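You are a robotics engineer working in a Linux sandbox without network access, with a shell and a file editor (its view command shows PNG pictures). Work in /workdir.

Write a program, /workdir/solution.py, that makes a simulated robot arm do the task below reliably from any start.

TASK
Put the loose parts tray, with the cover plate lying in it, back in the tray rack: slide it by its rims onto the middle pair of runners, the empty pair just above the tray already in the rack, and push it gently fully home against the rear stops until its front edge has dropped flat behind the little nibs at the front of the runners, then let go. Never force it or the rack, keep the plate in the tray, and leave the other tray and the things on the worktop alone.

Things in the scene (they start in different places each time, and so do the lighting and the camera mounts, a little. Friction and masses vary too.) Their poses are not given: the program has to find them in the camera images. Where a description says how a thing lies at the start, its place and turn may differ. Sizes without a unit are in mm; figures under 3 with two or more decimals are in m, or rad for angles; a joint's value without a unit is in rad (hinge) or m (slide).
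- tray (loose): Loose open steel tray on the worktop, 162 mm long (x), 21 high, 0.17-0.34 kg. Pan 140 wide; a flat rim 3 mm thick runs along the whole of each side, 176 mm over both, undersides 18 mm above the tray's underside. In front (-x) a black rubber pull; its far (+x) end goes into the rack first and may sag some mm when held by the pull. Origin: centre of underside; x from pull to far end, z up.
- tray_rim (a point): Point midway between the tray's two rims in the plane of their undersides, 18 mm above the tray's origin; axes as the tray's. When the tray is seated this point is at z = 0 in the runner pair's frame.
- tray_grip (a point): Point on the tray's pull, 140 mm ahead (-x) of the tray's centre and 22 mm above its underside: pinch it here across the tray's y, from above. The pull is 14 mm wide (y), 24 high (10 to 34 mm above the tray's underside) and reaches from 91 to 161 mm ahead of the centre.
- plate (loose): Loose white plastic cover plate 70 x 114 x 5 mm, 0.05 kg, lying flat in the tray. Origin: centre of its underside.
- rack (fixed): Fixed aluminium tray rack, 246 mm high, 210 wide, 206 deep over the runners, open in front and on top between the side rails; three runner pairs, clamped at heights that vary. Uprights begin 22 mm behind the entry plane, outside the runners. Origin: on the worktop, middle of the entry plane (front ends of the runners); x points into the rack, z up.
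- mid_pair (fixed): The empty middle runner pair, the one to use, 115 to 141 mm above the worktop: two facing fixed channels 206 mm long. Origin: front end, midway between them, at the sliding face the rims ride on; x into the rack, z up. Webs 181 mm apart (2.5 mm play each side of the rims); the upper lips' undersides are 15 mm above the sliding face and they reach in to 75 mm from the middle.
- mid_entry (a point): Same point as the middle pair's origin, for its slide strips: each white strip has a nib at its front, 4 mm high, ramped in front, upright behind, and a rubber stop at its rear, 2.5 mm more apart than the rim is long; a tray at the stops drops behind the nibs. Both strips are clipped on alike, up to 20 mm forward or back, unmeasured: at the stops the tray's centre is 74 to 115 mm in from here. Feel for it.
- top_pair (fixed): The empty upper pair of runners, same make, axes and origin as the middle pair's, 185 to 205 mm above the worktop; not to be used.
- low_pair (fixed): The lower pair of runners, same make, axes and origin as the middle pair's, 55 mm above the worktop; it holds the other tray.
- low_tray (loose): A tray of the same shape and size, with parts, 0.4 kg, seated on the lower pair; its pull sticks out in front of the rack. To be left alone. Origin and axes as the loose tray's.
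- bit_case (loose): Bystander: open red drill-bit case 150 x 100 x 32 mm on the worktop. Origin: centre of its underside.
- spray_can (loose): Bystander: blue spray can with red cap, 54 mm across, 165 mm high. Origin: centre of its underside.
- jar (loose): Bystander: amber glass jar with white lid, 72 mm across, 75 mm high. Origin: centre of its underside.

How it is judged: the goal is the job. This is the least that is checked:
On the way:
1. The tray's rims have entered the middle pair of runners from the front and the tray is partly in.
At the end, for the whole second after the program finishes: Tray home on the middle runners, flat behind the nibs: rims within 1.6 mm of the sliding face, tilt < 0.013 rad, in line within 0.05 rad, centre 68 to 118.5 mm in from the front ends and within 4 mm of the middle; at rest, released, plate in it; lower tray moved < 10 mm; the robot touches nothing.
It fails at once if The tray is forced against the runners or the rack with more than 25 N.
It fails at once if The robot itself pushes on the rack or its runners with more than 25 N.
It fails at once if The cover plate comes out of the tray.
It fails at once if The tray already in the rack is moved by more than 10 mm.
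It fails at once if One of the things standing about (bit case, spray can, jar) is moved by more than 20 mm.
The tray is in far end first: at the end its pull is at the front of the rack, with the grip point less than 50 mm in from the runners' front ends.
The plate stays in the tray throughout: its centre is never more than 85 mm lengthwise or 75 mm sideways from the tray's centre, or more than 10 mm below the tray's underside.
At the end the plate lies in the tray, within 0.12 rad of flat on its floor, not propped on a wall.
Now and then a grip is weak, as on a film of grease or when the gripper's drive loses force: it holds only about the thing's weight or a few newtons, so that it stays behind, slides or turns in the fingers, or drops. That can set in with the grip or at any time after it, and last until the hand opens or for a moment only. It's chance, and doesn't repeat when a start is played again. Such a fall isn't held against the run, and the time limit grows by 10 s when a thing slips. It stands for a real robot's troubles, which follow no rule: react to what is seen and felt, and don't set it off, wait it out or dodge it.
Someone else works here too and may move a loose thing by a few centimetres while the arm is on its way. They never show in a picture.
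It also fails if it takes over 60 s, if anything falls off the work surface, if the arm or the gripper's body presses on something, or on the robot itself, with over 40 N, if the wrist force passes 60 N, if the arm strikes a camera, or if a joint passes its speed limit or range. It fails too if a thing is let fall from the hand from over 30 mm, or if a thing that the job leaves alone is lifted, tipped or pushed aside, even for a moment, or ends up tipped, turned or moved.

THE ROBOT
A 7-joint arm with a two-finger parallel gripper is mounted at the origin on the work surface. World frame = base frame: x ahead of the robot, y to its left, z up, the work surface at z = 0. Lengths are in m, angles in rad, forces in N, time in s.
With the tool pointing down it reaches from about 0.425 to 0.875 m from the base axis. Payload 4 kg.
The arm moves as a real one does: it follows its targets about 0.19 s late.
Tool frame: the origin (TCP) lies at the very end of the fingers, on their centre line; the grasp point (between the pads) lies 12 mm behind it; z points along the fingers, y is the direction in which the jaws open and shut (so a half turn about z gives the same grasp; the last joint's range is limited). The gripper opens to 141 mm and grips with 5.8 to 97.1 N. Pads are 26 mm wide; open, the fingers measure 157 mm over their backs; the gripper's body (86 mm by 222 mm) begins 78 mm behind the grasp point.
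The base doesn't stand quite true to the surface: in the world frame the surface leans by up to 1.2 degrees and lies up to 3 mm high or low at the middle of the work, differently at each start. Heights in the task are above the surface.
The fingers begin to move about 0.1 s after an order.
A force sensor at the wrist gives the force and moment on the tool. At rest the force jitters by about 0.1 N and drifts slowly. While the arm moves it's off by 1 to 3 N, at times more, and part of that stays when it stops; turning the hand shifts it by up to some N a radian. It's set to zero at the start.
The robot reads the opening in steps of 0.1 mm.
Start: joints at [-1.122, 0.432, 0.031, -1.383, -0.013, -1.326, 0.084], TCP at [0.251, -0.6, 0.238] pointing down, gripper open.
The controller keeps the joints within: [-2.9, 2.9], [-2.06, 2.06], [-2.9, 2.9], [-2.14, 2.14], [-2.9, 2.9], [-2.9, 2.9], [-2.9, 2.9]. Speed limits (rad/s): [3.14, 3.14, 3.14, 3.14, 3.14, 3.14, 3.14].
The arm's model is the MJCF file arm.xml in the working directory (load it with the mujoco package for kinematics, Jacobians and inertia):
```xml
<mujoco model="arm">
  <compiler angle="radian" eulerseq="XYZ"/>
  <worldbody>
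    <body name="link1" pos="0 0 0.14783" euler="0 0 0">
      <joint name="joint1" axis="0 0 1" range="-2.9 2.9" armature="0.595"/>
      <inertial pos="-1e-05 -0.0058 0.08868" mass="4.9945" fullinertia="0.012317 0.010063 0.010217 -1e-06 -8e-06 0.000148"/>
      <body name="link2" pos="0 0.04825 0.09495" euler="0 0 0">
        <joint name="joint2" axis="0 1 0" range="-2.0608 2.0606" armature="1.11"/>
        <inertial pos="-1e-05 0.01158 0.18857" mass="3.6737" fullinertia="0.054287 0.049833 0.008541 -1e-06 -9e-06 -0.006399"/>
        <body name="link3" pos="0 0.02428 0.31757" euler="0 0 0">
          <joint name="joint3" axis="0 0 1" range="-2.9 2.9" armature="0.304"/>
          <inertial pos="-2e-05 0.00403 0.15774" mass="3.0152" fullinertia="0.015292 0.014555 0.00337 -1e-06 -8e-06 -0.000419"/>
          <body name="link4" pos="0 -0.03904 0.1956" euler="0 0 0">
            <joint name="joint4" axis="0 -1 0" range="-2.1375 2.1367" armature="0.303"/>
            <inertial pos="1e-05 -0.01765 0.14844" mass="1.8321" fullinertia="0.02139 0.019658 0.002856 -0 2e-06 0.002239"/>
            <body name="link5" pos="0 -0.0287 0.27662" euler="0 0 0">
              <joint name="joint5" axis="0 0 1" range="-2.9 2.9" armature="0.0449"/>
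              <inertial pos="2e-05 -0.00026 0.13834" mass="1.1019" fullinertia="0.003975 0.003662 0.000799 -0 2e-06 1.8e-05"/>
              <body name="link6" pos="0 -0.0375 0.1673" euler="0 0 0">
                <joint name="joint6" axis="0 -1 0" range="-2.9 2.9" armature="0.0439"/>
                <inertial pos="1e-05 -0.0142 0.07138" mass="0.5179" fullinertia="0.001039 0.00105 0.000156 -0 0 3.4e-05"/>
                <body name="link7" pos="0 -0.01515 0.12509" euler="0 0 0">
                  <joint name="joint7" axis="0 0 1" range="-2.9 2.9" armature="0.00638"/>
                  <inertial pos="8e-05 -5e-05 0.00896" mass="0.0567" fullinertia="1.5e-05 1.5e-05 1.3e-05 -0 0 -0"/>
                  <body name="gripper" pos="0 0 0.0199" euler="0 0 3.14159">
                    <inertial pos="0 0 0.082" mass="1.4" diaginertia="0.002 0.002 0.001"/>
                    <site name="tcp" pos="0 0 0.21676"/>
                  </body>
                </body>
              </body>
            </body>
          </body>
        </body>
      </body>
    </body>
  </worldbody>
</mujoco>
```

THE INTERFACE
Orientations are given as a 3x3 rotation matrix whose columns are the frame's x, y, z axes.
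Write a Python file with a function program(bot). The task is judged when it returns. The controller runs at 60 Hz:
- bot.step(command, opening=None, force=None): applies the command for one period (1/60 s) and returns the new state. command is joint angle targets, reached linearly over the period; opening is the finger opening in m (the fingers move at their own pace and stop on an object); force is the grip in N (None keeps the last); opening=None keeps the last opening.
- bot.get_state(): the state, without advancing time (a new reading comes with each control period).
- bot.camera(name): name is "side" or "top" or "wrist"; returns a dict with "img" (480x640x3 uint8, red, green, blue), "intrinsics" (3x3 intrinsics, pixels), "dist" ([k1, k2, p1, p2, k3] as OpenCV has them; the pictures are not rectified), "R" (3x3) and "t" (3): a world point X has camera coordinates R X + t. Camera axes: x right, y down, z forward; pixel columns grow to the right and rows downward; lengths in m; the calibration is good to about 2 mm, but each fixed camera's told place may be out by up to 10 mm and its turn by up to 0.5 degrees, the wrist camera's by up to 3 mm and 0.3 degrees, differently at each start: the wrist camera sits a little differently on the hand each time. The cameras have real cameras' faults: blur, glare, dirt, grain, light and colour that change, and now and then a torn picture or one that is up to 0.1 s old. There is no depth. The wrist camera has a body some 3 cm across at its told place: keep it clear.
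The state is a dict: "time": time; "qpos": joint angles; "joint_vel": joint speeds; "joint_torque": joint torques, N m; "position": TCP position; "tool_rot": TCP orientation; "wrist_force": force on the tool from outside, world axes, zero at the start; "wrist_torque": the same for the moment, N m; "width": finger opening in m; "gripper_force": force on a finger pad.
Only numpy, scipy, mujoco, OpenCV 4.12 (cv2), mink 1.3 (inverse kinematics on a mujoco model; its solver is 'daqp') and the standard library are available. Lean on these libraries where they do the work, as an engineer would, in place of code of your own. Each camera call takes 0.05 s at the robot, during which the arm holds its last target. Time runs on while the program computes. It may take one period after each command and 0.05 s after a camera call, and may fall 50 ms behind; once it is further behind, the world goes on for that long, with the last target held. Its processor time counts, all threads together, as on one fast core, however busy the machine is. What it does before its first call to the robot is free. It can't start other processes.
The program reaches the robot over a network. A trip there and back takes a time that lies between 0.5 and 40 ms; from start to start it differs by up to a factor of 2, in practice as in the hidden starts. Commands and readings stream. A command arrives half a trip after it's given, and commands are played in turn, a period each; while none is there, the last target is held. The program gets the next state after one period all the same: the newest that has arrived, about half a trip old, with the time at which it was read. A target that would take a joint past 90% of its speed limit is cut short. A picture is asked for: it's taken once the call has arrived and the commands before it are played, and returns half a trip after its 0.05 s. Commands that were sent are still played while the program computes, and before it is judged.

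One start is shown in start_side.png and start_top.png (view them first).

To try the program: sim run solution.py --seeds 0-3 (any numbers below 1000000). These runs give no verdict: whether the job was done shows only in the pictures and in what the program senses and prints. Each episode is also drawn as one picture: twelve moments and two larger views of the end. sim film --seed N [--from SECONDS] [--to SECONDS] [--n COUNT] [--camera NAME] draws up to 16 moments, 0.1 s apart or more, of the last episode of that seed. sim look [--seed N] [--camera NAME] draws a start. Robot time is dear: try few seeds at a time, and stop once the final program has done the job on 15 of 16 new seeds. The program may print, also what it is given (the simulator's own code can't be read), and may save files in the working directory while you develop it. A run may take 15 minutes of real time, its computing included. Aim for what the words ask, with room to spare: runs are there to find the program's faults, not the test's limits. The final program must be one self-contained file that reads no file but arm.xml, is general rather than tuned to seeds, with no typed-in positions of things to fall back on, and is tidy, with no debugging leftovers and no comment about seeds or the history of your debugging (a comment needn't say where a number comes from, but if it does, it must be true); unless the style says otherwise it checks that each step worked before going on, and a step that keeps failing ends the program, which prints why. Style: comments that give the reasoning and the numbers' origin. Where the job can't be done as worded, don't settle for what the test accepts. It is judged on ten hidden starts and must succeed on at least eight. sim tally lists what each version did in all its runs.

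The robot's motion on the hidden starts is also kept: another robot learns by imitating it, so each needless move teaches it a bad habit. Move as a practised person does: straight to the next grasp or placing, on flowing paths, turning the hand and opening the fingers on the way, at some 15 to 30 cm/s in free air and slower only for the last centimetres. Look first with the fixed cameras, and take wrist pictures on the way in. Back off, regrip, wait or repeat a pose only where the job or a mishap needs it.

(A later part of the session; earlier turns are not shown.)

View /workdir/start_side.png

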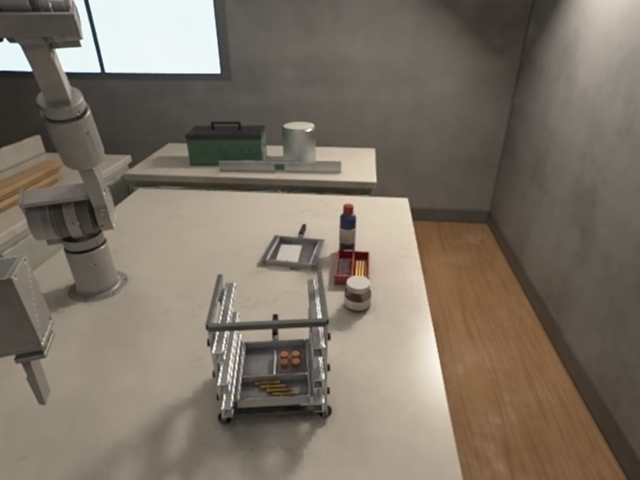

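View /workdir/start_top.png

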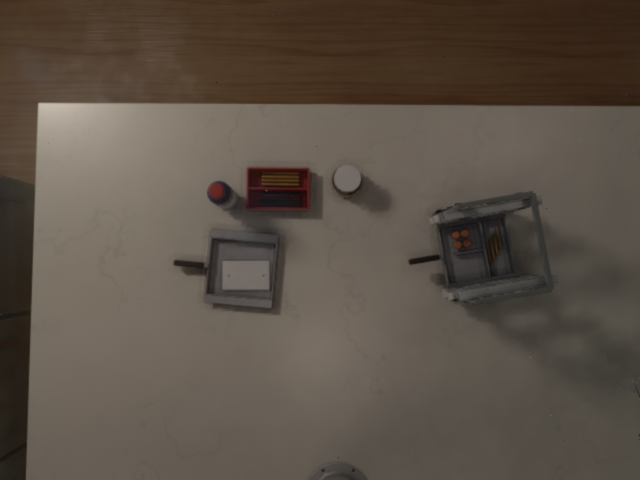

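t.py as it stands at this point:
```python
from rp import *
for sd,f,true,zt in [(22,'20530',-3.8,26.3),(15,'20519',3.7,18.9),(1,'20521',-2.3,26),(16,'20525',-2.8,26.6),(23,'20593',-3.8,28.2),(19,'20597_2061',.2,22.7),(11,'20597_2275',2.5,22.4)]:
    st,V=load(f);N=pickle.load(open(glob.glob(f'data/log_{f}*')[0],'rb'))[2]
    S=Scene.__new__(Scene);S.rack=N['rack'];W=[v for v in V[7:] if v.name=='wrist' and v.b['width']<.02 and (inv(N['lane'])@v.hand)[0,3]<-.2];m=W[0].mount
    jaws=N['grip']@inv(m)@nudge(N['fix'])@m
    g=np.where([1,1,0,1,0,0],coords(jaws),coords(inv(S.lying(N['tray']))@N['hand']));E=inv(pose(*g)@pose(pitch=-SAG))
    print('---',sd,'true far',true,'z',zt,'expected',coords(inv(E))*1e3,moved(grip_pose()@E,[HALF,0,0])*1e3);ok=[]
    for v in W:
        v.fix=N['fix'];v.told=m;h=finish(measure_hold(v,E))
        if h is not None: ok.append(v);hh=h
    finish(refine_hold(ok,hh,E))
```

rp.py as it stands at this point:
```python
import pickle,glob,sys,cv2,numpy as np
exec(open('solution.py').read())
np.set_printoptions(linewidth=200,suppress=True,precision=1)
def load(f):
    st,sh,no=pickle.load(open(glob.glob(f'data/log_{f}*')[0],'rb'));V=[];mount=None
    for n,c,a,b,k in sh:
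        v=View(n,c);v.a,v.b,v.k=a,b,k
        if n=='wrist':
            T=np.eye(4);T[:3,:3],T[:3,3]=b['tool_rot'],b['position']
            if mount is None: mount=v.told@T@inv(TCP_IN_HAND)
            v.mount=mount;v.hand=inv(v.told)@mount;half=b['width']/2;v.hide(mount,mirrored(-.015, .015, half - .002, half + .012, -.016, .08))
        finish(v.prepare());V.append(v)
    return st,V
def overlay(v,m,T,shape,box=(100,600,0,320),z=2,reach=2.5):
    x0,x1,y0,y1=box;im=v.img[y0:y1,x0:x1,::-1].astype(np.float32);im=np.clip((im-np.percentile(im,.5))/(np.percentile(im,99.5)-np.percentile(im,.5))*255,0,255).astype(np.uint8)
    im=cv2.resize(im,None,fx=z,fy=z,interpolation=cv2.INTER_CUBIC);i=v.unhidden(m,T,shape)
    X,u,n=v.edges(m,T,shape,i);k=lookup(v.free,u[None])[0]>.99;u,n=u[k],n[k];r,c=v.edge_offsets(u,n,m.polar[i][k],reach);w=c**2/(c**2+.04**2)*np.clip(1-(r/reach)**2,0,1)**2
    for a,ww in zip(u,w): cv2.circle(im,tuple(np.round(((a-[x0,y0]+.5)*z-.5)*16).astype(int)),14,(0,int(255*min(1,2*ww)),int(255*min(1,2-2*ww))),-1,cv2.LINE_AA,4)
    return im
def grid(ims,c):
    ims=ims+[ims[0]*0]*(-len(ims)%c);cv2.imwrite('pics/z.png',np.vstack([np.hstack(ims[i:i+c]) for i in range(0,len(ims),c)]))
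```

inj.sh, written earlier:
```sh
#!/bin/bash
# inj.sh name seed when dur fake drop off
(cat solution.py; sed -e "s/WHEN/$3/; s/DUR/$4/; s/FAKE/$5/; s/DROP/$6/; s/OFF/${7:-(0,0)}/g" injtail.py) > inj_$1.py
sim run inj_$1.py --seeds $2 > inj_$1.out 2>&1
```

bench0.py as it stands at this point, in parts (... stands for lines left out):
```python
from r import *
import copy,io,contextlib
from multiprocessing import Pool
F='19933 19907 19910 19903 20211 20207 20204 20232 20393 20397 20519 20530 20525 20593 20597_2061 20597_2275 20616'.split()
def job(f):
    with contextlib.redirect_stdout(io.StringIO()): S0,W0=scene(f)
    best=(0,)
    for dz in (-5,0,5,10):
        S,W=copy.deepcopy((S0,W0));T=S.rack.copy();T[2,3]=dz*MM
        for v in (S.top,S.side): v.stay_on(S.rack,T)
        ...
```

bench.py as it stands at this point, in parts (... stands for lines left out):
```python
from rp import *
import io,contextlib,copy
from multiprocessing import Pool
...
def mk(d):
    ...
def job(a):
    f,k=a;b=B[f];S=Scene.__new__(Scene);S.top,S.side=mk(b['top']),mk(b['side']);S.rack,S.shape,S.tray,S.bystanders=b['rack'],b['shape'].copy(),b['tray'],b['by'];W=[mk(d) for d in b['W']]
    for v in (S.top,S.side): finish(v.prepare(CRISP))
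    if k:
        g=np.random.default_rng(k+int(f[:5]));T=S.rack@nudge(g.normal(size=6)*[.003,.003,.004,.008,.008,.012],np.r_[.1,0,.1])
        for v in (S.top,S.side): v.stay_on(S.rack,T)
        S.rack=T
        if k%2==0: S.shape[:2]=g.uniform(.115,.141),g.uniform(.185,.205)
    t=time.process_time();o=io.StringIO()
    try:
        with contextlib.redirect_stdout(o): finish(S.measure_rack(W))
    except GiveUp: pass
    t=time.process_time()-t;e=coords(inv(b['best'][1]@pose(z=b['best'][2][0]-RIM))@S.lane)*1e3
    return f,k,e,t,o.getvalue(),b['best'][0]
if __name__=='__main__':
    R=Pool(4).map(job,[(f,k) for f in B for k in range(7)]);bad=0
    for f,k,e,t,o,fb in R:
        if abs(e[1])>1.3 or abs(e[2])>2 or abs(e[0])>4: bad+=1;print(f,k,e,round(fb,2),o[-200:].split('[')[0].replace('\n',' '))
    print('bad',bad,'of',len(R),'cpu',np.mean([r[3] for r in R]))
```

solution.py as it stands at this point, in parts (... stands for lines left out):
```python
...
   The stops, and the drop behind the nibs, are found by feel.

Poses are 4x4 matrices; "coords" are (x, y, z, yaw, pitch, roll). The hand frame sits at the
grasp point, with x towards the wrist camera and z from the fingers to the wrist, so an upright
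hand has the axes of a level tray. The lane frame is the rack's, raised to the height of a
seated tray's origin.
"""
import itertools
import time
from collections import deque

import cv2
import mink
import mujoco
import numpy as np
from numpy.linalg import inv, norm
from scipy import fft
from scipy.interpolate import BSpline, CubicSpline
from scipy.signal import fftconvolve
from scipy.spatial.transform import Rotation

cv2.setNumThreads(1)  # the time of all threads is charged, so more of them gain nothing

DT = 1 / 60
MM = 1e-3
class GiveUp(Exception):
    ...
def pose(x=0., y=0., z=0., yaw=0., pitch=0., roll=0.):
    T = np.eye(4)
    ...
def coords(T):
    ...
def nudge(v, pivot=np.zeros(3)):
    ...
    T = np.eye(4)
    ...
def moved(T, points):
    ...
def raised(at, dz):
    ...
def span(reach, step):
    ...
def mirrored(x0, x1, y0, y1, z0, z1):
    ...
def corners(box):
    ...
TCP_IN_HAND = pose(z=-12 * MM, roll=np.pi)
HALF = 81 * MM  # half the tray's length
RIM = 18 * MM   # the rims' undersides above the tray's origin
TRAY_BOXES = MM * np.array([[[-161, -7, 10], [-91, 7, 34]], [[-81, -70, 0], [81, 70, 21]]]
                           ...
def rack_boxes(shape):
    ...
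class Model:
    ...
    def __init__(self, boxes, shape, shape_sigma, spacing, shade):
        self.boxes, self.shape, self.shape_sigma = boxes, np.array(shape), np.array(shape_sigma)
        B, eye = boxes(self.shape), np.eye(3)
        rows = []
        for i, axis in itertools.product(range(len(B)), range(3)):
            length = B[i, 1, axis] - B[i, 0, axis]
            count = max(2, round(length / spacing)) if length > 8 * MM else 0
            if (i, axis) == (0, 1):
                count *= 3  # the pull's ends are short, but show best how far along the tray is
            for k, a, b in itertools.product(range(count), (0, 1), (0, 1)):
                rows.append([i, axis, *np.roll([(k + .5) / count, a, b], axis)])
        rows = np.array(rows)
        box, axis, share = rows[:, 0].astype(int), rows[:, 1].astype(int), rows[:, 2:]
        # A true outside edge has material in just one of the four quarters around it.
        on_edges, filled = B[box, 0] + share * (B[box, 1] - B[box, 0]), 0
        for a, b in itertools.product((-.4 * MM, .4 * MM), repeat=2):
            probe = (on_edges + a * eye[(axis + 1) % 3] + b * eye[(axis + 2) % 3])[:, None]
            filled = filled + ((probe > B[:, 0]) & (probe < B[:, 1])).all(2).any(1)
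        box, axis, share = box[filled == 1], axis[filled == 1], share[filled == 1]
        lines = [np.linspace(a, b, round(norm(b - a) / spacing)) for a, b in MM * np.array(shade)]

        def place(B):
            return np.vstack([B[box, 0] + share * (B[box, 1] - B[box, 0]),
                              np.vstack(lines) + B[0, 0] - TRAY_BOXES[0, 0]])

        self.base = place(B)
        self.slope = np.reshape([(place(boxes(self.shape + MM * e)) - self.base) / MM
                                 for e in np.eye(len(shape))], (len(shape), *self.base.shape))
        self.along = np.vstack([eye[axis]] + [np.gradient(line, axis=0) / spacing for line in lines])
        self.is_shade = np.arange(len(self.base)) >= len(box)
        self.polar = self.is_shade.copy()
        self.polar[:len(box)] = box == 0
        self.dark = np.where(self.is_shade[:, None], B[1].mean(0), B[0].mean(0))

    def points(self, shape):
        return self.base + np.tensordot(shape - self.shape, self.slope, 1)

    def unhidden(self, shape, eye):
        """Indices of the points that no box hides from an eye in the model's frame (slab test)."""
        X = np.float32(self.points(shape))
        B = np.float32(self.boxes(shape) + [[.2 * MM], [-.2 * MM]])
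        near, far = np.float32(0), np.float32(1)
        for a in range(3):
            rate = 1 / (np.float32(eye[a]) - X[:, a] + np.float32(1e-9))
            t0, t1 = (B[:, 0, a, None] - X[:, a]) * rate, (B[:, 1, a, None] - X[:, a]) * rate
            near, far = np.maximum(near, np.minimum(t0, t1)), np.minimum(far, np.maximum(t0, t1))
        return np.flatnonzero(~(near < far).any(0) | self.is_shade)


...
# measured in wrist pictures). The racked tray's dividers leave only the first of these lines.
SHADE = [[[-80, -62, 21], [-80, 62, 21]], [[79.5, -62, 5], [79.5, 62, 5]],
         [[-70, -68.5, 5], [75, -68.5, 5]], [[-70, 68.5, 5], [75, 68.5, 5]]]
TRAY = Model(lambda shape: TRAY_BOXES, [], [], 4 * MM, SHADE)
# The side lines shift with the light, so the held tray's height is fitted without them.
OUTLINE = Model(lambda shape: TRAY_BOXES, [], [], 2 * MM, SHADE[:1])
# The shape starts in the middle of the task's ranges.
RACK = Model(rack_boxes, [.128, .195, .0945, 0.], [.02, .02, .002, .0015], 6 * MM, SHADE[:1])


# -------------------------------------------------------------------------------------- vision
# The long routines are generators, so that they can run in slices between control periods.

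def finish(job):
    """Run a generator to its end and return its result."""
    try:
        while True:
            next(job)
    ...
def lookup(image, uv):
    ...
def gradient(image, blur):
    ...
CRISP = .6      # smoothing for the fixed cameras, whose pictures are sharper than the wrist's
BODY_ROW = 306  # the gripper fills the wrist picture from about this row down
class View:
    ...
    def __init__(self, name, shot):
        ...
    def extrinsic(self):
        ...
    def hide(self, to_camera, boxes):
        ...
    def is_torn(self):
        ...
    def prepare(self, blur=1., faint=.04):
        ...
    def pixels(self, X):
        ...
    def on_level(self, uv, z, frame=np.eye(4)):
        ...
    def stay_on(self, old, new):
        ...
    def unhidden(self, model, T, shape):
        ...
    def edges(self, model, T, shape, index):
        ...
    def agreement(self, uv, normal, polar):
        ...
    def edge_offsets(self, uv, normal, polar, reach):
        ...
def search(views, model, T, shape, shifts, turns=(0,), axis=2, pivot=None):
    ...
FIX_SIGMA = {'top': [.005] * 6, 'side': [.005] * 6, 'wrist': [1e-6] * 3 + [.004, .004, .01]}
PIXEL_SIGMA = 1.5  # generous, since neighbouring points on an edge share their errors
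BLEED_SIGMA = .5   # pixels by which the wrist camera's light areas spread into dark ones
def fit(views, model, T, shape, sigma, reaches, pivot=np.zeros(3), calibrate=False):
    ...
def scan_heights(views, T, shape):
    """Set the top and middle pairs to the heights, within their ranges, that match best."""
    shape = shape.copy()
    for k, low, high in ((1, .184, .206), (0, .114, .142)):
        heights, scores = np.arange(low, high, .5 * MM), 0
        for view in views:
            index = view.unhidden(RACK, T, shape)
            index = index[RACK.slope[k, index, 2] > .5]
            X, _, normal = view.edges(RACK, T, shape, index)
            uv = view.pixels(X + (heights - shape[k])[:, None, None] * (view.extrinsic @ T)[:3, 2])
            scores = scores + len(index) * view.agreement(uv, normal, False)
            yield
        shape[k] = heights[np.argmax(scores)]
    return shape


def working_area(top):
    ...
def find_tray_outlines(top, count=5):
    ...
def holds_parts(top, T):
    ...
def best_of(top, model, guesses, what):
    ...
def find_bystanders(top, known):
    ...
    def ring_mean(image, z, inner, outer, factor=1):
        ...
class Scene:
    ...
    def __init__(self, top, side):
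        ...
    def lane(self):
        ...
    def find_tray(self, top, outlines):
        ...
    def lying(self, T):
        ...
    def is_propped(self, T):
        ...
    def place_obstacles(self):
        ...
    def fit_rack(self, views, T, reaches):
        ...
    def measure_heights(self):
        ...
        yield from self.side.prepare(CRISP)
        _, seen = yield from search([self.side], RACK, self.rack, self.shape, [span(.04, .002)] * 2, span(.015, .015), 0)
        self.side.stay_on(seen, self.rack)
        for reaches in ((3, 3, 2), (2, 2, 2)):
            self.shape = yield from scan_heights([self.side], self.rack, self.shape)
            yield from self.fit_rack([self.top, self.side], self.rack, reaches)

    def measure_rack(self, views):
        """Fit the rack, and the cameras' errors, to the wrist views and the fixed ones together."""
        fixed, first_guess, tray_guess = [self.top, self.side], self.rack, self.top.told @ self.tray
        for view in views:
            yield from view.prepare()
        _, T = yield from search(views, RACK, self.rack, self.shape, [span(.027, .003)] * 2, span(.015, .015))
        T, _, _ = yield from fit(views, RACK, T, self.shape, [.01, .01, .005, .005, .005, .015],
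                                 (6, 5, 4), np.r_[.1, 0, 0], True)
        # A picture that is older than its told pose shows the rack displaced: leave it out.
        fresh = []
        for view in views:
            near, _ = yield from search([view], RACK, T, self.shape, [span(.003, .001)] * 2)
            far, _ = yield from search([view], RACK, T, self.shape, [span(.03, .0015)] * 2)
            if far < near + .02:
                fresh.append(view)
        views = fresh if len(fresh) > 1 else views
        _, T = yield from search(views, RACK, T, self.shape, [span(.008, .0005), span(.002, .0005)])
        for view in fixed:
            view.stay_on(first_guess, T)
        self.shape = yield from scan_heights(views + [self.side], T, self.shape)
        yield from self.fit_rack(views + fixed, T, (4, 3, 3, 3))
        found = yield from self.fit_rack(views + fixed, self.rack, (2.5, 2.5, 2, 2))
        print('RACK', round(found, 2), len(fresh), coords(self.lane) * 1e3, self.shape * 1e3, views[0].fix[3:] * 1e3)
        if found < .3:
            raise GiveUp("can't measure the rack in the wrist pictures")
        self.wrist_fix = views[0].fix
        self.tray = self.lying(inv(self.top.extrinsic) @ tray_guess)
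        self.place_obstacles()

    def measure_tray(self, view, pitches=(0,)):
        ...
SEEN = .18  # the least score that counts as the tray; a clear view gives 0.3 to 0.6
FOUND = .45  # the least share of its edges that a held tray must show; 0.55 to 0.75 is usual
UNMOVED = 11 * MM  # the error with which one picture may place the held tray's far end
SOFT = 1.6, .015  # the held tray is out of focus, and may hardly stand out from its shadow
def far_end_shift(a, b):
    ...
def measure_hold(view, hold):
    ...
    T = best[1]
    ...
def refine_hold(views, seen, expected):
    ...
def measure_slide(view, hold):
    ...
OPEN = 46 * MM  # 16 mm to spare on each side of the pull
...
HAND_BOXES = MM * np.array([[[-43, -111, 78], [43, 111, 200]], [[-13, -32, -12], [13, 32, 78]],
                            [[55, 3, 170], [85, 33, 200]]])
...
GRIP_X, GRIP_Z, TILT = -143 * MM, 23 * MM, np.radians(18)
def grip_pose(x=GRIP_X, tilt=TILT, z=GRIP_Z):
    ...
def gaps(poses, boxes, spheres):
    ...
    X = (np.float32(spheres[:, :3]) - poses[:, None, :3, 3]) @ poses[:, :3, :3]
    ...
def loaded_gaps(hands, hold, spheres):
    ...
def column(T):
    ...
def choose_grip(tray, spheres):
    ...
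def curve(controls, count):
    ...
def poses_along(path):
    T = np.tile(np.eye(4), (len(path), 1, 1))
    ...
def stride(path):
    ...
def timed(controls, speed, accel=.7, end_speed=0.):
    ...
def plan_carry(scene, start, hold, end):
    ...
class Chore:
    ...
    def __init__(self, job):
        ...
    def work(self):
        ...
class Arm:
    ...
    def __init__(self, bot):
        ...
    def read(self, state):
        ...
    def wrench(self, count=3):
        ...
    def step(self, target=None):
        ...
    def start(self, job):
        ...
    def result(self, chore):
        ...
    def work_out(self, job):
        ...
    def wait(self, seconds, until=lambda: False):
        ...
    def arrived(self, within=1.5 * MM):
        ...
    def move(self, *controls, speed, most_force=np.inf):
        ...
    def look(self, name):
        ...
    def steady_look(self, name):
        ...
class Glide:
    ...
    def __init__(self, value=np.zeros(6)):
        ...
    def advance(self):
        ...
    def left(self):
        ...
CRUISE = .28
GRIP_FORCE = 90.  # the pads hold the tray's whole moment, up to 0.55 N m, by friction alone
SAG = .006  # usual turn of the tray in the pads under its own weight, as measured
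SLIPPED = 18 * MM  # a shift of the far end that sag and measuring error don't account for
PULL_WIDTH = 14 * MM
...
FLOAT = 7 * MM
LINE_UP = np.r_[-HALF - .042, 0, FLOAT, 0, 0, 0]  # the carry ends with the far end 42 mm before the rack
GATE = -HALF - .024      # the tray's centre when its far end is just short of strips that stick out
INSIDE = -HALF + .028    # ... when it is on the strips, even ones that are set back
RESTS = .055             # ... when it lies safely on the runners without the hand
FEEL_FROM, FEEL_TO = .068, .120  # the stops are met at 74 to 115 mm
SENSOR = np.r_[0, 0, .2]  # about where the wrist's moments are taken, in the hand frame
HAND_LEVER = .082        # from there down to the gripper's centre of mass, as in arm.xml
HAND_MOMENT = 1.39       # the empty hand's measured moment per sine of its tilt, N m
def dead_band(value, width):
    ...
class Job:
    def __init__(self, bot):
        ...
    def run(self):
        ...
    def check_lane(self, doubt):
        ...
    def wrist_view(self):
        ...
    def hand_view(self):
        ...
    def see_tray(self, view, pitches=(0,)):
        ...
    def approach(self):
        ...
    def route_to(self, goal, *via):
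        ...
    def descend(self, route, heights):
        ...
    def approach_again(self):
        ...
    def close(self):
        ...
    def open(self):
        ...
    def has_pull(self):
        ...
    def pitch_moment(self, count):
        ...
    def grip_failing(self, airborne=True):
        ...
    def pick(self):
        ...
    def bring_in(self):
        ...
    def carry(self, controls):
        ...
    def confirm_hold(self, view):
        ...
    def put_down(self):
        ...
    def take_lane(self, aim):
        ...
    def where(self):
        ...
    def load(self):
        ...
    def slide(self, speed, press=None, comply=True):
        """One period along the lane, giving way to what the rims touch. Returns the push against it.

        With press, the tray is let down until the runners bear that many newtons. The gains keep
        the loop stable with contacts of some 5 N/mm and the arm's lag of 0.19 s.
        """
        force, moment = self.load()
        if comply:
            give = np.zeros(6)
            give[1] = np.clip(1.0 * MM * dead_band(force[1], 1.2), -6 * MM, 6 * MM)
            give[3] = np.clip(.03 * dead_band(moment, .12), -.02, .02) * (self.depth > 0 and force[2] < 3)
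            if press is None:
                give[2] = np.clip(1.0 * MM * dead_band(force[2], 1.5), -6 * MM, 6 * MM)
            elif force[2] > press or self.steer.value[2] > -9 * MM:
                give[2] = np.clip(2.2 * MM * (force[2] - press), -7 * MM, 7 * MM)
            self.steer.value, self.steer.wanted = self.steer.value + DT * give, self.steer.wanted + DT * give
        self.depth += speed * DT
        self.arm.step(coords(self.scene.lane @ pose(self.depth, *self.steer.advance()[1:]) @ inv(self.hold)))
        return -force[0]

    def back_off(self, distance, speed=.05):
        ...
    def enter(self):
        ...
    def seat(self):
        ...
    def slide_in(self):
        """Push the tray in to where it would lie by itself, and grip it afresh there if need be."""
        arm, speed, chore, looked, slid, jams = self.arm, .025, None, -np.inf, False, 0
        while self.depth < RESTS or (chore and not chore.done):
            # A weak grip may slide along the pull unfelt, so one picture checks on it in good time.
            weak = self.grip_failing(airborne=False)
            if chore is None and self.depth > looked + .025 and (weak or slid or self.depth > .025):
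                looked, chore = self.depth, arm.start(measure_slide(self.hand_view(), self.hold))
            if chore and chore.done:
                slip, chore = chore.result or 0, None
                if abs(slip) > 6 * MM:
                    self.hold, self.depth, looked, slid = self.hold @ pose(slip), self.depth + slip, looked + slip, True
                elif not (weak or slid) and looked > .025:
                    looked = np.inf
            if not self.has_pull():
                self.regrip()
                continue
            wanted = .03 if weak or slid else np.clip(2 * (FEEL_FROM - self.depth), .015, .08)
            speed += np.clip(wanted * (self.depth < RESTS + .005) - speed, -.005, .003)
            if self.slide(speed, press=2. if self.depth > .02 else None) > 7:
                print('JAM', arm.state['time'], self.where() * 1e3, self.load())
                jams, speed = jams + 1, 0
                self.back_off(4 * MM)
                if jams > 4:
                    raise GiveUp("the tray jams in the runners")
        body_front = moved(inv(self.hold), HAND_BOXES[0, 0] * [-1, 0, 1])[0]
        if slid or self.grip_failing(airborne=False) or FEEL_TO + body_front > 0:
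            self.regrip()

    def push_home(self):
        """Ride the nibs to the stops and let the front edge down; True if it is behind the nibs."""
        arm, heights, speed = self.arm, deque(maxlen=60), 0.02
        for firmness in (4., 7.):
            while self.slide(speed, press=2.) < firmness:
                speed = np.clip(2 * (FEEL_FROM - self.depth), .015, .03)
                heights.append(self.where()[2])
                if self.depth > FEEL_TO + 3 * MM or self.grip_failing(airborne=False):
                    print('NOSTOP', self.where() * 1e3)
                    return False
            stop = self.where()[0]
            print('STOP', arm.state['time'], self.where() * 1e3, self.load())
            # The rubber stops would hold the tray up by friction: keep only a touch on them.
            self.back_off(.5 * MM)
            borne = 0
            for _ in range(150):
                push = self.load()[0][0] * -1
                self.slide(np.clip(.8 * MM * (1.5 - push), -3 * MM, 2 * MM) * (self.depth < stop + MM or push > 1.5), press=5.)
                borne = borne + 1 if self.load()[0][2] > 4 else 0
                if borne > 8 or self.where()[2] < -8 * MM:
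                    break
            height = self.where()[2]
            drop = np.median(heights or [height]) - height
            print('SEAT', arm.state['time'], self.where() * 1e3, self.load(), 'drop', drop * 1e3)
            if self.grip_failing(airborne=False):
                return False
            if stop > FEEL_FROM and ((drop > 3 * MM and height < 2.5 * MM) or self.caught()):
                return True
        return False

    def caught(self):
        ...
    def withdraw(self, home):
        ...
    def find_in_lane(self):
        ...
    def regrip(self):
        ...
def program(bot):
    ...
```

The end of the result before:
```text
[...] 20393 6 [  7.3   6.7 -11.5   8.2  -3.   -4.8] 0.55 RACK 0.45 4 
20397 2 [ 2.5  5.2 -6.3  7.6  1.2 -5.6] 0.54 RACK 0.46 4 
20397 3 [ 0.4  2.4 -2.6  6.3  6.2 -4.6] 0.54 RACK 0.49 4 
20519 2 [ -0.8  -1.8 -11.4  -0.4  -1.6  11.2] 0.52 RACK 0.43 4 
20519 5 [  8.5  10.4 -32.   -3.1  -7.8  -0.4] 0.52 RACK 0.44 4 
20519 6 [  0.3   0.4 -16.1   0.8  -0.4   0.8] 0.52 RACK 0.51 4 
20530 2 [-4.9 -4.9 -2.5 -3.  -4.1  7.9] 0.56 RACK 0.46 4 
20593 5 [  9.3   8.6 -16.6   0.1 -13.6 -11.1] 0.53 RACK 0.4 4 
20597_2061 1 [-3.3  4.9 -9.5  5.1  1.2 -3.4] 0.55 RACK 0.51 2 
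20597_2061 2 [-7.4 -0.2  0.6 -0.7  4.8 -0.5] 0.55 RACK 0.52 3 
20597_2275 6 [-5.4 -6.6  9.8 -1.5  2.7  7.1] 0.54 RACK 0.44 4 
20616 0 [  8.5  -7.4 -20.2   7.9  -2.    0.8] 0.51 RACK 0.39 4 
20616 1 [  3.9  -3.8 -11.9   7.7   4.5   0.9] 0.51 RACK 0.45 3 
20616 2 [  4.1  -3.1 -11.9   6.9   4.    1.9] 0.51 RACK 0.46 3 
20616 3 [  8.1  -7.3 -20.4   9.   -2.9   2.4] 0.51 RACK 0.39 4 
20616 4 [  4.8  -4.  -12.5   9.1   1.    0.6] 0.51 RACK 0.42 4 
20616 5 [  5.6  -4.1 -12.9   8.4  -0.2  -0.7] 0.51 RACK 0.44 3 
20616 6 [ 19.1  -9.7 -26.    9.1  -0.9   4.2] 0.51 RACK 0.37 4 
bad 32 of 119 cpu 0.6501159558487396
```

```bash
cd /workdir && cp solution.py s_before.py && cat > e8.py <<'EOF'
exec(open('ed.py').read())
rep("import itertools\n","import copy\nimport itertools\n")
rep('''B[0].mean(0))

''','''B[0].mean(0))
        self.used = np.ones(len(self.base), bool)

    def only(self, used):
        """The same model with just some of its points."""
        part = copy.copy(self)
        part.used = self.used & used
        return part

''')
rep("return np.flatnonzero(~(near < far).any(0) | self.is_shade)","return np.flatnonzero((~(near < far).any(0) | self.is_shade) & self.used)")
rep("6 * MM, SHADE[:1])\n","""6 * MM, SHADE[:1])
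# The many parallel edges of the two upper pairs mislead a fit until their heights are known.
FRAME = RACK.only(~(np.abs(RACK.slope[:2]) > .5).any((0, 2)))
FRAME_TOP, FRAME_FOOT = FRAME.only(RACK.base[:, 2] > .2), FRAME.only(RACK.base[:, 2] < .1)
""")
between("    def measure_rack(self, views):","        if found < .3:",'''    def rough_rack(self, views):
        """The rails' apparent size gives their height; the lower tray below them gives the lean."""
        T = self.rack @ pose(z=-self.rack[2, 3])
        _, T = yield from search(views, FRAME, T, self.shape, [span(.027, .003)] * 2, span(.015, .015))
        tried = []
        for z in span(.009, .003):
            tried.append((yield from search(views, FRAME_TOP, T @ pose(z=z), self.shape, [span(.012, .002)] * 2)))
        _, T = max(tried, key=lambda t: t[0])
        T, _, _ = yield from fit(views, FRAME_TOP, T, self.shape, [.003, .003, .003, .005, .005, .015], (6, 4), np.r_[.1, 0, .24])
        _, foot = yield from search(views, FRAME_FOOT, T, self.shape, [span(.009, .001)] * 2)
        x, y, _ = (inv(T) @ foot)[:3, 3] / .19
        return T @ nudge([0, 0, 0, y, -x, 0], np.r_[.1, 0, .24])

    def measure_rack(self, views):
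        """Fit the rack, and the cameras' errors, to the wrist views and the fixed ones together."""
        fixed, first_guess, tray_guess = [self.top, self.side], self.rack, self.top.told @ self.tray
        for view in views:
            yield from view.prepare()
        T = yield from self.rough_rack(views)
        T, _, _ = yield from fit(views, FRAME, T, self.shape, [.01, .01, .005, .005, .005, .015],
                                 (6, 5, 4, 3), np.r_[.1, 0, .15], True)
        # A picture that is older than its told pose shows the rack displaced: leave it out.
        fresh = []
        for view in views:
            near, _ = yield from search([view], FRAME, T, self.shape, [span(.003, .001)] * 2)
            far, _ = yield from search([view], FRAME, T, self.shape, [span(.03, .0015), span(.012, .0015)])
            if far < near + .02:
                fresh.append(view)
        views = fresh if len(fresh) > 1 else views
        for view in fixed:
            view.stay_on(first_guess, T)
        self.shape = yield from scan_heights(views + [self.side], T, self.shape)
        yield from self.fit_rack(views + fixed, T, (4, 3, 3, 3))
        found = yield from self.fit_rack(views + fixed, self.rack, (2.5, 2.5, 2, 2))
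        print('RACK', round(found, 2), len(fresh), coords(self.lane) * 1e3, self.shape * 1e3, views[0].fix[3:] * 1e3)
''')
save()
EOF
python e8.py; OPENBLAS_NUM_THREADS=1 python bench.py
```

```text
20519 6 [  0.1   0.6 -19.6   0.1  -0.3   1.5] 0.52 RACK 0.51 4 
bad 1 of 119 cpu 0.7999308039999997
```

```bash
cd /workdir && cat > t.py <<'EOF'
from bench import *
def job(f):
    b=B[f];S=Scene.__new__(Scene);S.top,S.side=mk(b['top']),mk(b['side']);S.rack,S.shape,S.tray,S.bystanders=b['rack'],b['shape'].copy(),b['tray'],b['by'];W=[mk(d) for d in b['W']]
    for v in (S.top,S.side): finish(v.prepare(CRISP))
    with contextlib.redirect_stdout(io.StringIO()): finish(S.measure_rack(W))
    hs=np.arange(.113,.1431,.001);out=[]
    for vs in (W,[S.side],[S.top]):
        sc=[]
        for h in hs:
            sh=S.shape.copy();sh[0]=h;t=0
            for v in vs:
                i=v.unhidden(RACK,S.rack,sh);_,uv,n=v.edges(RACK,S.rack,sh,i);t+=len(i)*v.agreement(uv[None],n,RACK.polar[i])[0]
            sc.append(t)
        sc=np.array(sc);near=abs(hs-S.shape[0])<.0025;far=abs(hs-S.shape[0])>.006
        out.append('%5.0f vs %5.0f at %+3.0f'%(sc[near].max()-np.median(sc),sc[far].max()-np.median(sc),(hs[far][sc[far].argmax()]-S.shape[0])*1e3))
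    return f,round(S.shape[0]*1e3,1),round(S.shape[1]*1e3,1),out
for r in Pool(4).map(job,list(B)): print(*r)
EOF
OPENBLAS_NUM_THREADS=1 python t.py
```

```text
19933 136.9 199.5 ['   45 vs    19 at -16', '   89 vs    28 at  +6', '    2 vs     3 at  -7']
19907 135.7 201.6 ['   51 vs     5 at  -8', '   46 vs    19 at  +6', '  -10 vs    16 at -23']
19910 129.6 192.9 ['   69 vs    17 at  +6', '  111 vs    24 at -17', '    2 vs     8 at +13']
19903 122.9 192.7 ['  101 vs    26 at  -7', '   27 vs     6 at  -7', '    7 vs    13 at -10']
20211 139.3 204.5 ['   54 vs    14 at  -6', '   96 vs    31 at  -6', '    4 vs     3 at  -6']
20207 132.0 202.4 ['   57 vs    15 at  -7', '   46 vs    23 at  +6', '   -1 vs    12 at -19']
20204 116.0 201.2 ['  115 vs    70 at  +6', '   12 vs    17 at +24', '   10 vs     6 at  +6']
20232 122.7 204.0 ['  139 vs    75 at  -7', '  102 vs    63 at  +6', '    1 vs     1 at  +8']
20393 128.0 204.4 ['  115 vs    44 at  -6', '   31 vs    22 at  +7', '    1 vs    14 at -15']
20397 114.8 192.9 ['  166 vs    60 at  +6', '   46 vs    18 at +19', '   21 vs    12 at  +6']
20519 138.3 184.5 ['   27 vs    19 at -13', '   40 vs    16 at  -6', '   -5 vs    11 at -12']
20530 130.5 188.8 ['   71 vs    38 at  -6', '   15 vs    17 at -17', '   -1 vs     4 at -17']
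20525 120.1 203.8 ['  182 vs   120 at  -6', '   40 vs    27 at  +7', '    7 vs    11 at  -7']
20593 126.2 191.0 ['   36 vs    30 at  -6', '  107 vs    29 at  +7', '    0 vs     8 at +17']
20597_2061 129.0 197.4 ['   66 vs    13 at  -6', '   97 vs    12 at  +7', '    4 vs     7 at +14']
20597_2275 124.8 187.6 ['   77 vs    31 at  -7', '   86 vs    36 at  +6', '    1 vs     1 at  -7']
20616 119.8 201.8 ['  103 vs    84 at  -7', '  119 vs    42 at  +6', '  -10 vs     7 at +21']
```

```bash
cd /workdir && cat > e9.py <<'EOF'
exec(open('ed.py').read())
rep('''        shape[k] = heights[np.argmax(scores)]
    return shape
''','''        # What a pair hides, and what hides it, changes with its height: redo the peaks in full.
        peaks = np.flatnonzero(scores == maximum_filter1d(scores, 17))
        totals = {}
        for shape[k] in heights[peaks[np.argsort(-scores[peaks])[:3]]]:
            totals[shape[k]] = 0
            for view in views:
                index = view.unhidden(RACK, T, shape)
                _, uv, normal = view.edges(RACK, T, shape, index)
                totals[shape[k]] += len(index) * view.agreement(uv[None], normal, RACK.polar[index])[0]
                yield
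        shape[k] = max(totals, key=totals.get)
    return shape
''')
rep("from scipy.signal","from scipy.ndimage import maximum_filter1d\nfrom scipy.signal")
rep('''        self.shape = yield from scan_heights(views + [self.side], T, self.shape)
        yield from self.fit_rack(views + fixed, T, (4, 3, 3, 3))
        found = yield from self.fit_rack(views + fixed, self.rack, (2.5, 2.5, 2, 2))
''','''        for reaches in ((4, 3, 3), (3, 2.5, 2, 2)):
            self.shape = yield from scan_heights(views + [self.side], T, self.shape)
            found = yield from self.fit_rack(views + fixed, T, reaches)
            T = self.rack
''')
rep("if found < .3:","if found < .42:  # good fits give 0.49 to 0.57")
save()
EOF
python e9.py; sed -i 's/for k in range(7)/for k in range(13)/' bench.py; OPENBLAS_NUM_THREADS=1 python bench.py
cat > t.py <<'EOF'
from bench import *
import cProfile,pstats
p=cProfile.Profile();p.enable();job(('20616',0));p.disable();pstats.Stats(p).sort_stats('cumtime').print_stats(18)
EOF
OPENBLAS_NUM_THREADS=1 python t.py | head -40
```

```text
bad 0 of 221 cpu 0.7978214755837103
         63674 function calls (63577 primitive calls) in 0.930 seconds

   Ordered by: cumulative time
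   List reduced from 241 to 18 due to restriction <18>

   ncalls  tottime  percall  cumtime  percall filename:lineno(function)
        1    0.000    0.000    0.930    0.930 /workdir/bench.py:7(job)
        3    0.000    0.000    0.919    0.306 <string>:190(finish)
      222    0.000    0.000    0.918    0.004 {built-in method builtins.next}
      216    0.001    0.000    0.889    0.004 <string>:600(measure_rack)
       90    0.046    0.001    0.307    0.003 <string>:352(fit)
       73    0.020    0.000    0.276    0.004 <string>:317(search)
      129    0.001    0.000    0.271    0.002 <string>:281(unhidden)
       67    0.008    0.000    0.254    0.004 <string>:400(scan_heights)
      129    0.213    0.002    0.249    0.002 <string>:161(unhidden)
       57    0.000    0.000    0.247    0.004 <string>:587(rough_rack)
       56    0.000    0.000    0.228    0.004 <string>:573(fit_rack)
      183    0.042    0.000    0.176    0.001 <string>:284(edges)
      121    0.046    0.000    0.127    0.001 <string>:295(agreement)
      319    0.004    0.000    0.100    0.000 <string>:199(lookup)
      319    0.095    0.000    0.095    0.000 {remap}
       66    0.061    0.001    0.092    0.001 <string>:302(edge_offsets)
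      673    0.058    0.000    0.089    0.000 <string>:259(pixels)
       18    0.020    0.001    0.075    0.004 <string>:247(prepare)
```

```bash
cd /workdir && cat > e10.py <<'EOF'
exec(open('ed.py').read())
rep("if found < .42:  # good fits give 0.49 to 0.57","if found < .35:  # good fits give about 0.5")
rep('''        body_front = moved(''','''        if self.steer.value[2] < LOWEST + MM and not self.grip_failing():
            self.steer.wanted[2] = FLOAT
            self.back_off(self.depth - LINE_UP[0])
            raise GiveUp("the rims have missed the runners, for nothing bears the tray")
        body_front = moved(''')
rep("self.steer.value[2] > -9 * MM","self.steer.value[2] > LOWEST")
rep("self.where()[2] < -8 * MM:","self.where()[2] < LOWEST + MM:")
rep("LINE_UP = ","LOWEST = -9 * MM  # runners that aren't felt by this height aren't there\nLINE_UP = ")
save()
EOF
python e10.py
cat > t.py <<'EOF'
from bench import *
import bench
def j2(a):
    f,k=a;b=B[f];keep=b['W'][k]['told'].copy();W=b['W'];o=k-1 if k else 1
    d=(inv(W[k]['told'])[:3,3]-inv(W[o]['told'])[:3,3])*(1 if k else -1);d*=(.008,.027)[int(f[:5])%2]/norm(d)
    W[k]['told']=keep@pose(*-d);r=job((f,0));W[k]['told']=keep;return r[0],k,*r[2:]
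R=Pool(4).map(j2,[(f,k) for f in B for k in range(4)]);bad=0
for f,k,e,t,o,fb in R:
    if abs(e[1])>1.3 or abs(e[2])>2 or abs(e[0])>4: bad+=1;print(f,k,e,round(fb,2),o[-200:].split('[')[0].replace('\n',' '))
print(bad,len(R))
EOF
OPENBLAS_NUM_THREADS=1 python t.py
./inj.sh D 21 "h>.1 and x>-.072" 99 True False &
./inj.sh F 15 "h>.1 and x>.07" 99 True False &
./inj.sh G 22 "True" 1.0 True True &
./inj.sh H 20 "h>.09" .4 True True &
wait; tail -n 60 inj_[DFGH].out | grep -v '  try'
```

```text
19933 1 [  2.6   6.3 -11.7   5.8  -8.5  -4.1] 0.55 RACK 0.46 3 
19907 0 [-11.5   7.2 -11.1   8.1 -26.4  -7.4] 0.52 RACK 0.37 1 
19910 1 [ -6.1   1.5  -3.6  -0.2 -14.6  -0.1] 0.54 RACK 0.45 1 
20211 1 [ -9.9   5.  -14.    7.6 -30.7 -14.4] 0.49 RACK 0.33 1 
20204 3 [ 1.7 -0.   2.   2.4 -2.4 -0. ] 0.52 RACK 0.52 3 
20393 1 [  8.1   6.7 -11.4   7.5  -0.7  -4.9] 0.55 RACK 0.47 3 
20397 1 [ 4.7  2.8 -3.2  2.7  2.3 -5.7] 0.54 RACK 0.52 2 
20525 1 [ 3.8  4.8 -5.7  2.3 -3.9 -4.6] 0.56 RACK 0.51 3 
20593 1 [  4.9   7.7 -11.    6.2  -4.1  -5.7] 0.53 RACK 0.45 3 
20616 0 [-10.4  -0.7  -1.8  12.4   4.9  -6.1] 0.51 RACK 0.49 3 
10 68
==> inj_D.out <==
seed 21: ran (19.02 s, 0.15 s of it while the program computed)
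  peaks (forces smoothed over 0.04 s; joint_speed as a share of its limit): {'wrist_N': 6.27, 'joint_speed': 0.37}
  printed:
    LANE 93.45514661073685
    TORN
    RACK 0.51 4 [  507.6   -82.1   111.  -1756.2    -9.6   -16.5] [120.1 201.9  93.4   0.7] [ 1.7  1.1 -8.8]
    TRAY 1 0.63 0.55 [-208.7  -11.1    1.9  152.     0.2   -1. ] [-4.3 -8.2  2.1]
    TRAY 2 0.45 0.48 [-209.5  -11.3    2.3  151.6   -0.5   -1.4] [0.  0.9 0.4]
    LANE 89.87412935495377
    FREE [-141.6   -0.2   28.9    3.  -310.1    4.2] 1.5
    HOLD 0.74 [-140.9   -0.1   25.9    4.8 -320.5   -1.4] [78.8 -0.8 -4.3]
    FREE [-141.5   -0.    28.5    3.2 -312.7    2.3] 1.7
    HOLD 0.74 [-140.9   -0.1   26.     5.  -320.5   -1.3] [78.7 -0.9 -4.4]
    HOLD 0.75 [-141.    -0.1   26.2    4.8 -320.3   -1. ] [78.8 -0.9 -4.6]
    INJECT 10.6167 0.1421710927121778 -0.07185816347070681
    IN 11.3833 [-52.7   0.    7.1   0.2  -0.   -0. ]
    SLIDE 0.38 [ 2.   0.  -7.5]
    STOP 15.175 [83.5  0.   5.2  1.6  2.3 -0. ] (array([-4.6, -2. ,  1.8]), np.float64(0.2895728174328838))
    SEAT 16.3917 [83.1  0.   0.   1.6 -1.2  0.4] (array([-0.5, -1.3,  7.3]), np.float64(0.1341761397970632)) drop 5.94754921341455
    SLIDE 0.31 [ 4.  0. -9.]
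    The tray is home.
    log /workdir/data/log_21116_10426.pkl
seed 21 drawn, picture: /workdir/pics/film_38_21.png
1 run

==> inj_F.out <==
seed 15: ran (20.89 s, 0.11 s of it while the program computed)
  peaks (forces smoothed over 0.04 s; joint_speed as a share of its limit): {'wrist_N': 6.26, 'joint_speed': 0.33}
  printed:
    LANE 17.202961027622223
    RACK 0.53 3 [  646.6   -80.6   119.3 -1775.4    20.8    -0.2] [138.2 184.5  95.4  -0.3] [ 1.  -1.1 -6.2]
    TRAY 1 0.47 0.37 [-165.3 -200.6   -4.7  446.3    0.5    0.2] [ 3.9 -2.1 -4.8]
    TRAY 2 0.35 0.37 [-165.3 -200.4   -3.8  448.8    1.1    0.8] [ 0.2 -0.   1. ]
    LANE 19.848830223083496
    FREE [-142.6   -1.6   15.6   10.5 -371.3   -1.3] 8.0
    HOLD 0.45 [-141.8   -2.5   19.6   15.8 -319.3    1.6] [79.7 -1.1  2.3]
    FREE [-142.3   -2.7   23.6   16.4 -313.9    2. ] 3.1
    HOLD 0.58 [-141.4   -3.3   20.    15.4 -319.1   -0. ] [79.4 -0.1  1.9]
    HOLD 0.53 [-141.6   -2.9   20.4   15.1 -319.     0.2] [79.5 -0.5  1.5]
    IN 12.4167 [-52.7   0.    7.   -0.    0.    0. ]
    SLIDE 0.35 [ 2.   0.  -4.5]
    INJECT 15.1917 0.14223840019567782 0.07007423680413763
    STOP 17.0083 [94.6  0.6  3.4 -0.8  3.3  3. ] (array([-4.7,  1.8,  2.4]), np.float64(-0.3278847463988247))
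    SEAT 18.2917 [94.3  0.1 -1.3 -5.1 -2.1 -0.3] (array([-0. , -0.8,  6.5]), np.float64(0.07388196776394296)) drop 5.073398355859734
    SLIDE 0.32 [-2.  0. -9.]
    The tray is home.
    log /workdir/data/log_21121_10416.pkl
seed 15 drawn, picture: /workdir/pics/film_36_15.png
1 run

==> inj_G.out <==
seed 22: ran (23.81 s, 0.08 s of it while the program computed)
  peaks (forces smoothed over 0.04 s; joint_speed as a share of its limit): {'wrist_N': 6.69, 'joint_speed': 0.28}
  printed:
    LANE 26.680505603551865
    RACK 0.57 4 [  639.6   -44.1   112.2 -1474.3    -2.9    -4.8] [130.6 188.6  96.1  -0.2] [  7.1   3.9 -11.9]
    TRAY 1 0.52 0.58 [-272.9  -18.2    1.3 -185.9   -0.6   -0.7] [ 0.7 -2.8  1.3]
    TRAY 2 0.44 0.48 [-273.   -18.5    1.4 -185.7   -0.9   -1.6] [-0.3  0.1  0.1]
    LANE 31.81549790501595
    INJECT 6.9 0.02397689800082803 -0.2748540639502689
    SLIP 8.3 False 0.0 -0.01586237525944656
    The grip has failed; gripping the tray afresh.
    TRAY 1 0.37 0.38 [-273.2  -20.4    0.2 -189.5    0.1   -1.4] [  0.2   0.2 -22.2]
    TRAY 2 0.4 0.43 [-273.9  -20.4    0.2 -195.4    0.1   -4.2] [-0.1  0.7 -0. ]
    FREE [-143.    -1.    23.1   10.6 -344.8   -1. ] 5.5
    HOLD 0.54 [-142.2   -1.    23.5    7.5 -320.5   -5.3] [80.1 -0.1 -1.9]
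    FREE [-143.    -0.9   23.     3.9 -343.3    4. ] 5.2
    HOLD 0.56 [-142.1   -0.7   23.4    1.9 -320.4   -4.6] [79.9  0.7 -1.8]
    HOLD 0.56 [-142.2   -0.8   23.8    6.6 -321.    -5.1] [80.  -0.2 -2.4]
    IN 15.7167 [-52.6   0.    7.   -0.    0.    0. ]
    SLIDE 0.3 [ 2. -0. -3.]
    STOP 20.125 [92.2 -0.1  2.8 -1.1  2.4  0.8] (array([-4.9, -1.4,  0.8]), np.float64(0.17415057578274232))
    SEAT 21.1417 [92.1  0.1 -0.2  1.  -2.8 -0. ] (array([-1.8,  0.1,  8.5]), np.float64(-0.1033611551575364)) drop 4.203503503955766
    SLIDE 0.3 [ 3. -0. -6.]
    The tray is home.
    log /workdir/data/log_21128_10423.pkl
seed 22 drawn, picture: /workdir/pics/film_37_22.png
1 run

==> inj_H.out <==
seed 20: ran (32.01 s, 0.15 s of it while the program computed)
  peaks (forces smoothed over 0.04 s; joint_speed as a share of its limit): {'wrist_N': 8.33, 'joint_speed': 0.36}
  printed:
    LANE 206.73263537883756
    RACK 0.54 4 [  423.6    -9.3   116.4 -1542.1   -10.6    11.2] [131.8 185.7  95.8   0.1] [  0.7  -2.4 -13.3]
    TRAY 1 0.57 0.48 [-201.2   88.2    4.5   58.7    0.4    0.3] [-1.1 -2.5  4.5]
    TRAY 2 0.52 0.49 [-201.3   88.5    1.3   61.1    1.5    0.5] [ 0.3  0.1 -3.2]
    LANE 202.4930016994476
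    INJECT 8.05 0.09111107560888476 -0.19719499731124662
    FREE [-141.2   -0.2   30.9   14.9 -800.6   -6.1] 113.5
    SLIP 9.025 True 89.89648103713989 0.3156114367380861
    The grip has failed; gripping the tray afresh.
    TRAY 1 0.36 0.49 [-187.3   62.2   -2.6   44.9   -0.4   -0.2] [-2.5 -0.2 -2.7]
    FREE [-141.6    0.2   22.6    5.7 -317.7   -0.9] 2.5
    HOLD 0.75 [-141.1    0.    21.     5.4 -320.6   -0.8] [79.  -1.2  0.5]
    FREE [-141.6    0.1   22.7    6.6 -316.    -1. ] 2.3
    HOLD 0.75 [-141.1    0.    21.     6.4 -320.6   -0.7] [79.  -1.4  0.6]
    HOLD 0.75 [-141.2    0.1   21.2    5.8 -320.6   -1.1] [79.  -1.3  0.3]
    IN 17.3 [-52.8   0.    7.   -0.    0.    0. ]
    SLIDE 0.37 [ 3. -0. -6.]
    STOP 22.8 [107.2   0.4   1.9   1.5   1.9   2.2] (array([-5.4, -1.2,  1.4]), np.float64(-0.040644984525119464))
    SEAT 23.55 [107.1   0.5  -0.6   0.9  -2.4   0.8] (array([-0.9, -0.5,  8.7]), np.float64(0.007153609516970687)) drop 4.149794324909049
    SLIDE 0.25 [-18.    0.   -7.5]
    Gripping the tray afresh in the rack.
    SLIDE 0.31 [20.   0.  -4.5]
    STOP 27.1667 [109.3   1.2   2.6   5.8  11.4   1.1] (array([-5.1, -2.4,  3.8]), np.float64(0.3487133798183531))
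    SEAT 27.95 [109.1   0.2   3.1   2.2  -2.2   0.2] (array([-2.7, -0. ,  8.6]), np.float64(0.1844377426978359)) drop -1.1957495405426308
    TUG True -2.3047201626996277
    SLIDE 0.23 [ 1.   0.  -4.5]
    The tray is home.
    log /workdir/data/log_21160_10414.pkl
seed 20 drawn, picture: /workdir/pics/film_35_20.png
1 run
```

```bash
cd /workdir && cat > t.py <<'EOF'
from rp import *
st,V=load('21160');W=[v for v in V[7:] if v.name=='wrist'];print([round(v.b['time'],1) for v in W])
L=pose(*np.array([423.6,-9.3,116.4,-1542.1,-10.6,11.2])*MM);shape=np.array([131.8,185.7,95.8,.1])*MM;R=L@pose(z=RIM-shape[0]);ims=[]
for v in W[-3:]:
    v.fix=np.r_[0,0,0,.7,-2.4,-13.3]*MM;b=rack_boxes(shape);v.hide(v.extrinsic@R,b[b[:,0,2]>shape[0]]+[[-2*MM],[2*MM]]);finish(v.prepare(*SOFT))
    print([ (x,round(float(finish(search([v],TRAY,L@pose(x*MM),TRAY.shape,[[0],span(.009,.0015)],axis=1))[0]),2)) for x in range(83,120,2)])
    print([ (x,round(float(finish(search([v],TRAY,L@pose(x*MM),TRAY.shape,[[0],span(.003,.0015)],axis=1))[0]),2)) for x in range(83,120,2)])
    ims.append(overlay(v,TRAY,L@pose(.108),TRAY.shape))
grid(ims[:2],2)
EOF
OPENBLAS_NUM_THREADS=1 python t.py
```

View /workdir/pics/z.png

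```text
[3.1, 3.4, 3.7, 4.0, 4.8, 5.3, 8.7, 11.1, 13.9, 14.3, 18.4, 23.9, 25.1, 29.7]
[(83, 0.2), (85, 0.24), (87, 0.24), (89, 0.24), (91, 0.19), (93, 0.14), (95, 0.12), (97, 0.12), (99, 0.15), (101, 0.17), (103, 0.18), (105, 0.2), (107, 0.22), (109, 0.24), (111, 0.24), (113, 0.24), (115, 0.21), (117, 0.17), (119, 0.17)]
[(83, 0.2), (85, 0.22), (87, 0.23), (89, 0.2), (91, 0.14), (93, 0.13), (95, 0.09), (97, 0.11), (99, 0.14), (101, 0.16), (103, 0.17), (105, 0.19), (107, 0.22), (109, 0.23), (111, 0.22), (113, 0.18), (115, 0.16), (117, 0.15), (119, 0.13)]
[(83, 0.26), (85, 0.28), (87, 0.25), (89, 0.17), (91, 0.15), (93, 0.11), (95, 0.14), (97, 0.18), (99, 0.2), (101, 0.21), (103, 0.15), (105, 0.13), (107, 0.22), (109, 0.27), (111, 0.31), (113, 0.27), (115, 0.17), (117, 0.1), (119, 0.1)]
[(83, 0.26), (85, 0.26), (87, 0.18), (89, 0.15), (91, 0.13), (93, 0.11), (95, 0.14), (97, 0.18), (99, 0.2), (101, 0.2), (103, 0.15), (105, 0.13), (107, 0.21), (109, 0.27), (111, 0.3), (113, 0.18), (115, 0.08), (117, 0.1), (119, 0.09)]
[(83, 0.19), (85, 0.22), (87, 0.23), (89, 0.2), (91, 0.13), (93, 0.12), (95, 0.09), (97, 0.11), (99, 0.13), (101, 0.16), (103, 0.19), (105, 0.22), (107, 0.24), (109, 0.23), (111, 0.19), (113, 0.16), (115, 0.15), (117, 0.12), (119, 0.1)]
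[(83, 0.19), (85, 0.22), (87, 0.22), (89, 0.16), (91, 0.12), (93, 0.1), (95, 0.09), (97, 0.11), (99, 0.13), (101, 0.16), (103, 0.19), (105, 0.22), (107, 0.23), (109, 0.21), (111, 0.16), (113, 0.14), (115, 0.14), (117, 0.11), (119, 0.08)]
```

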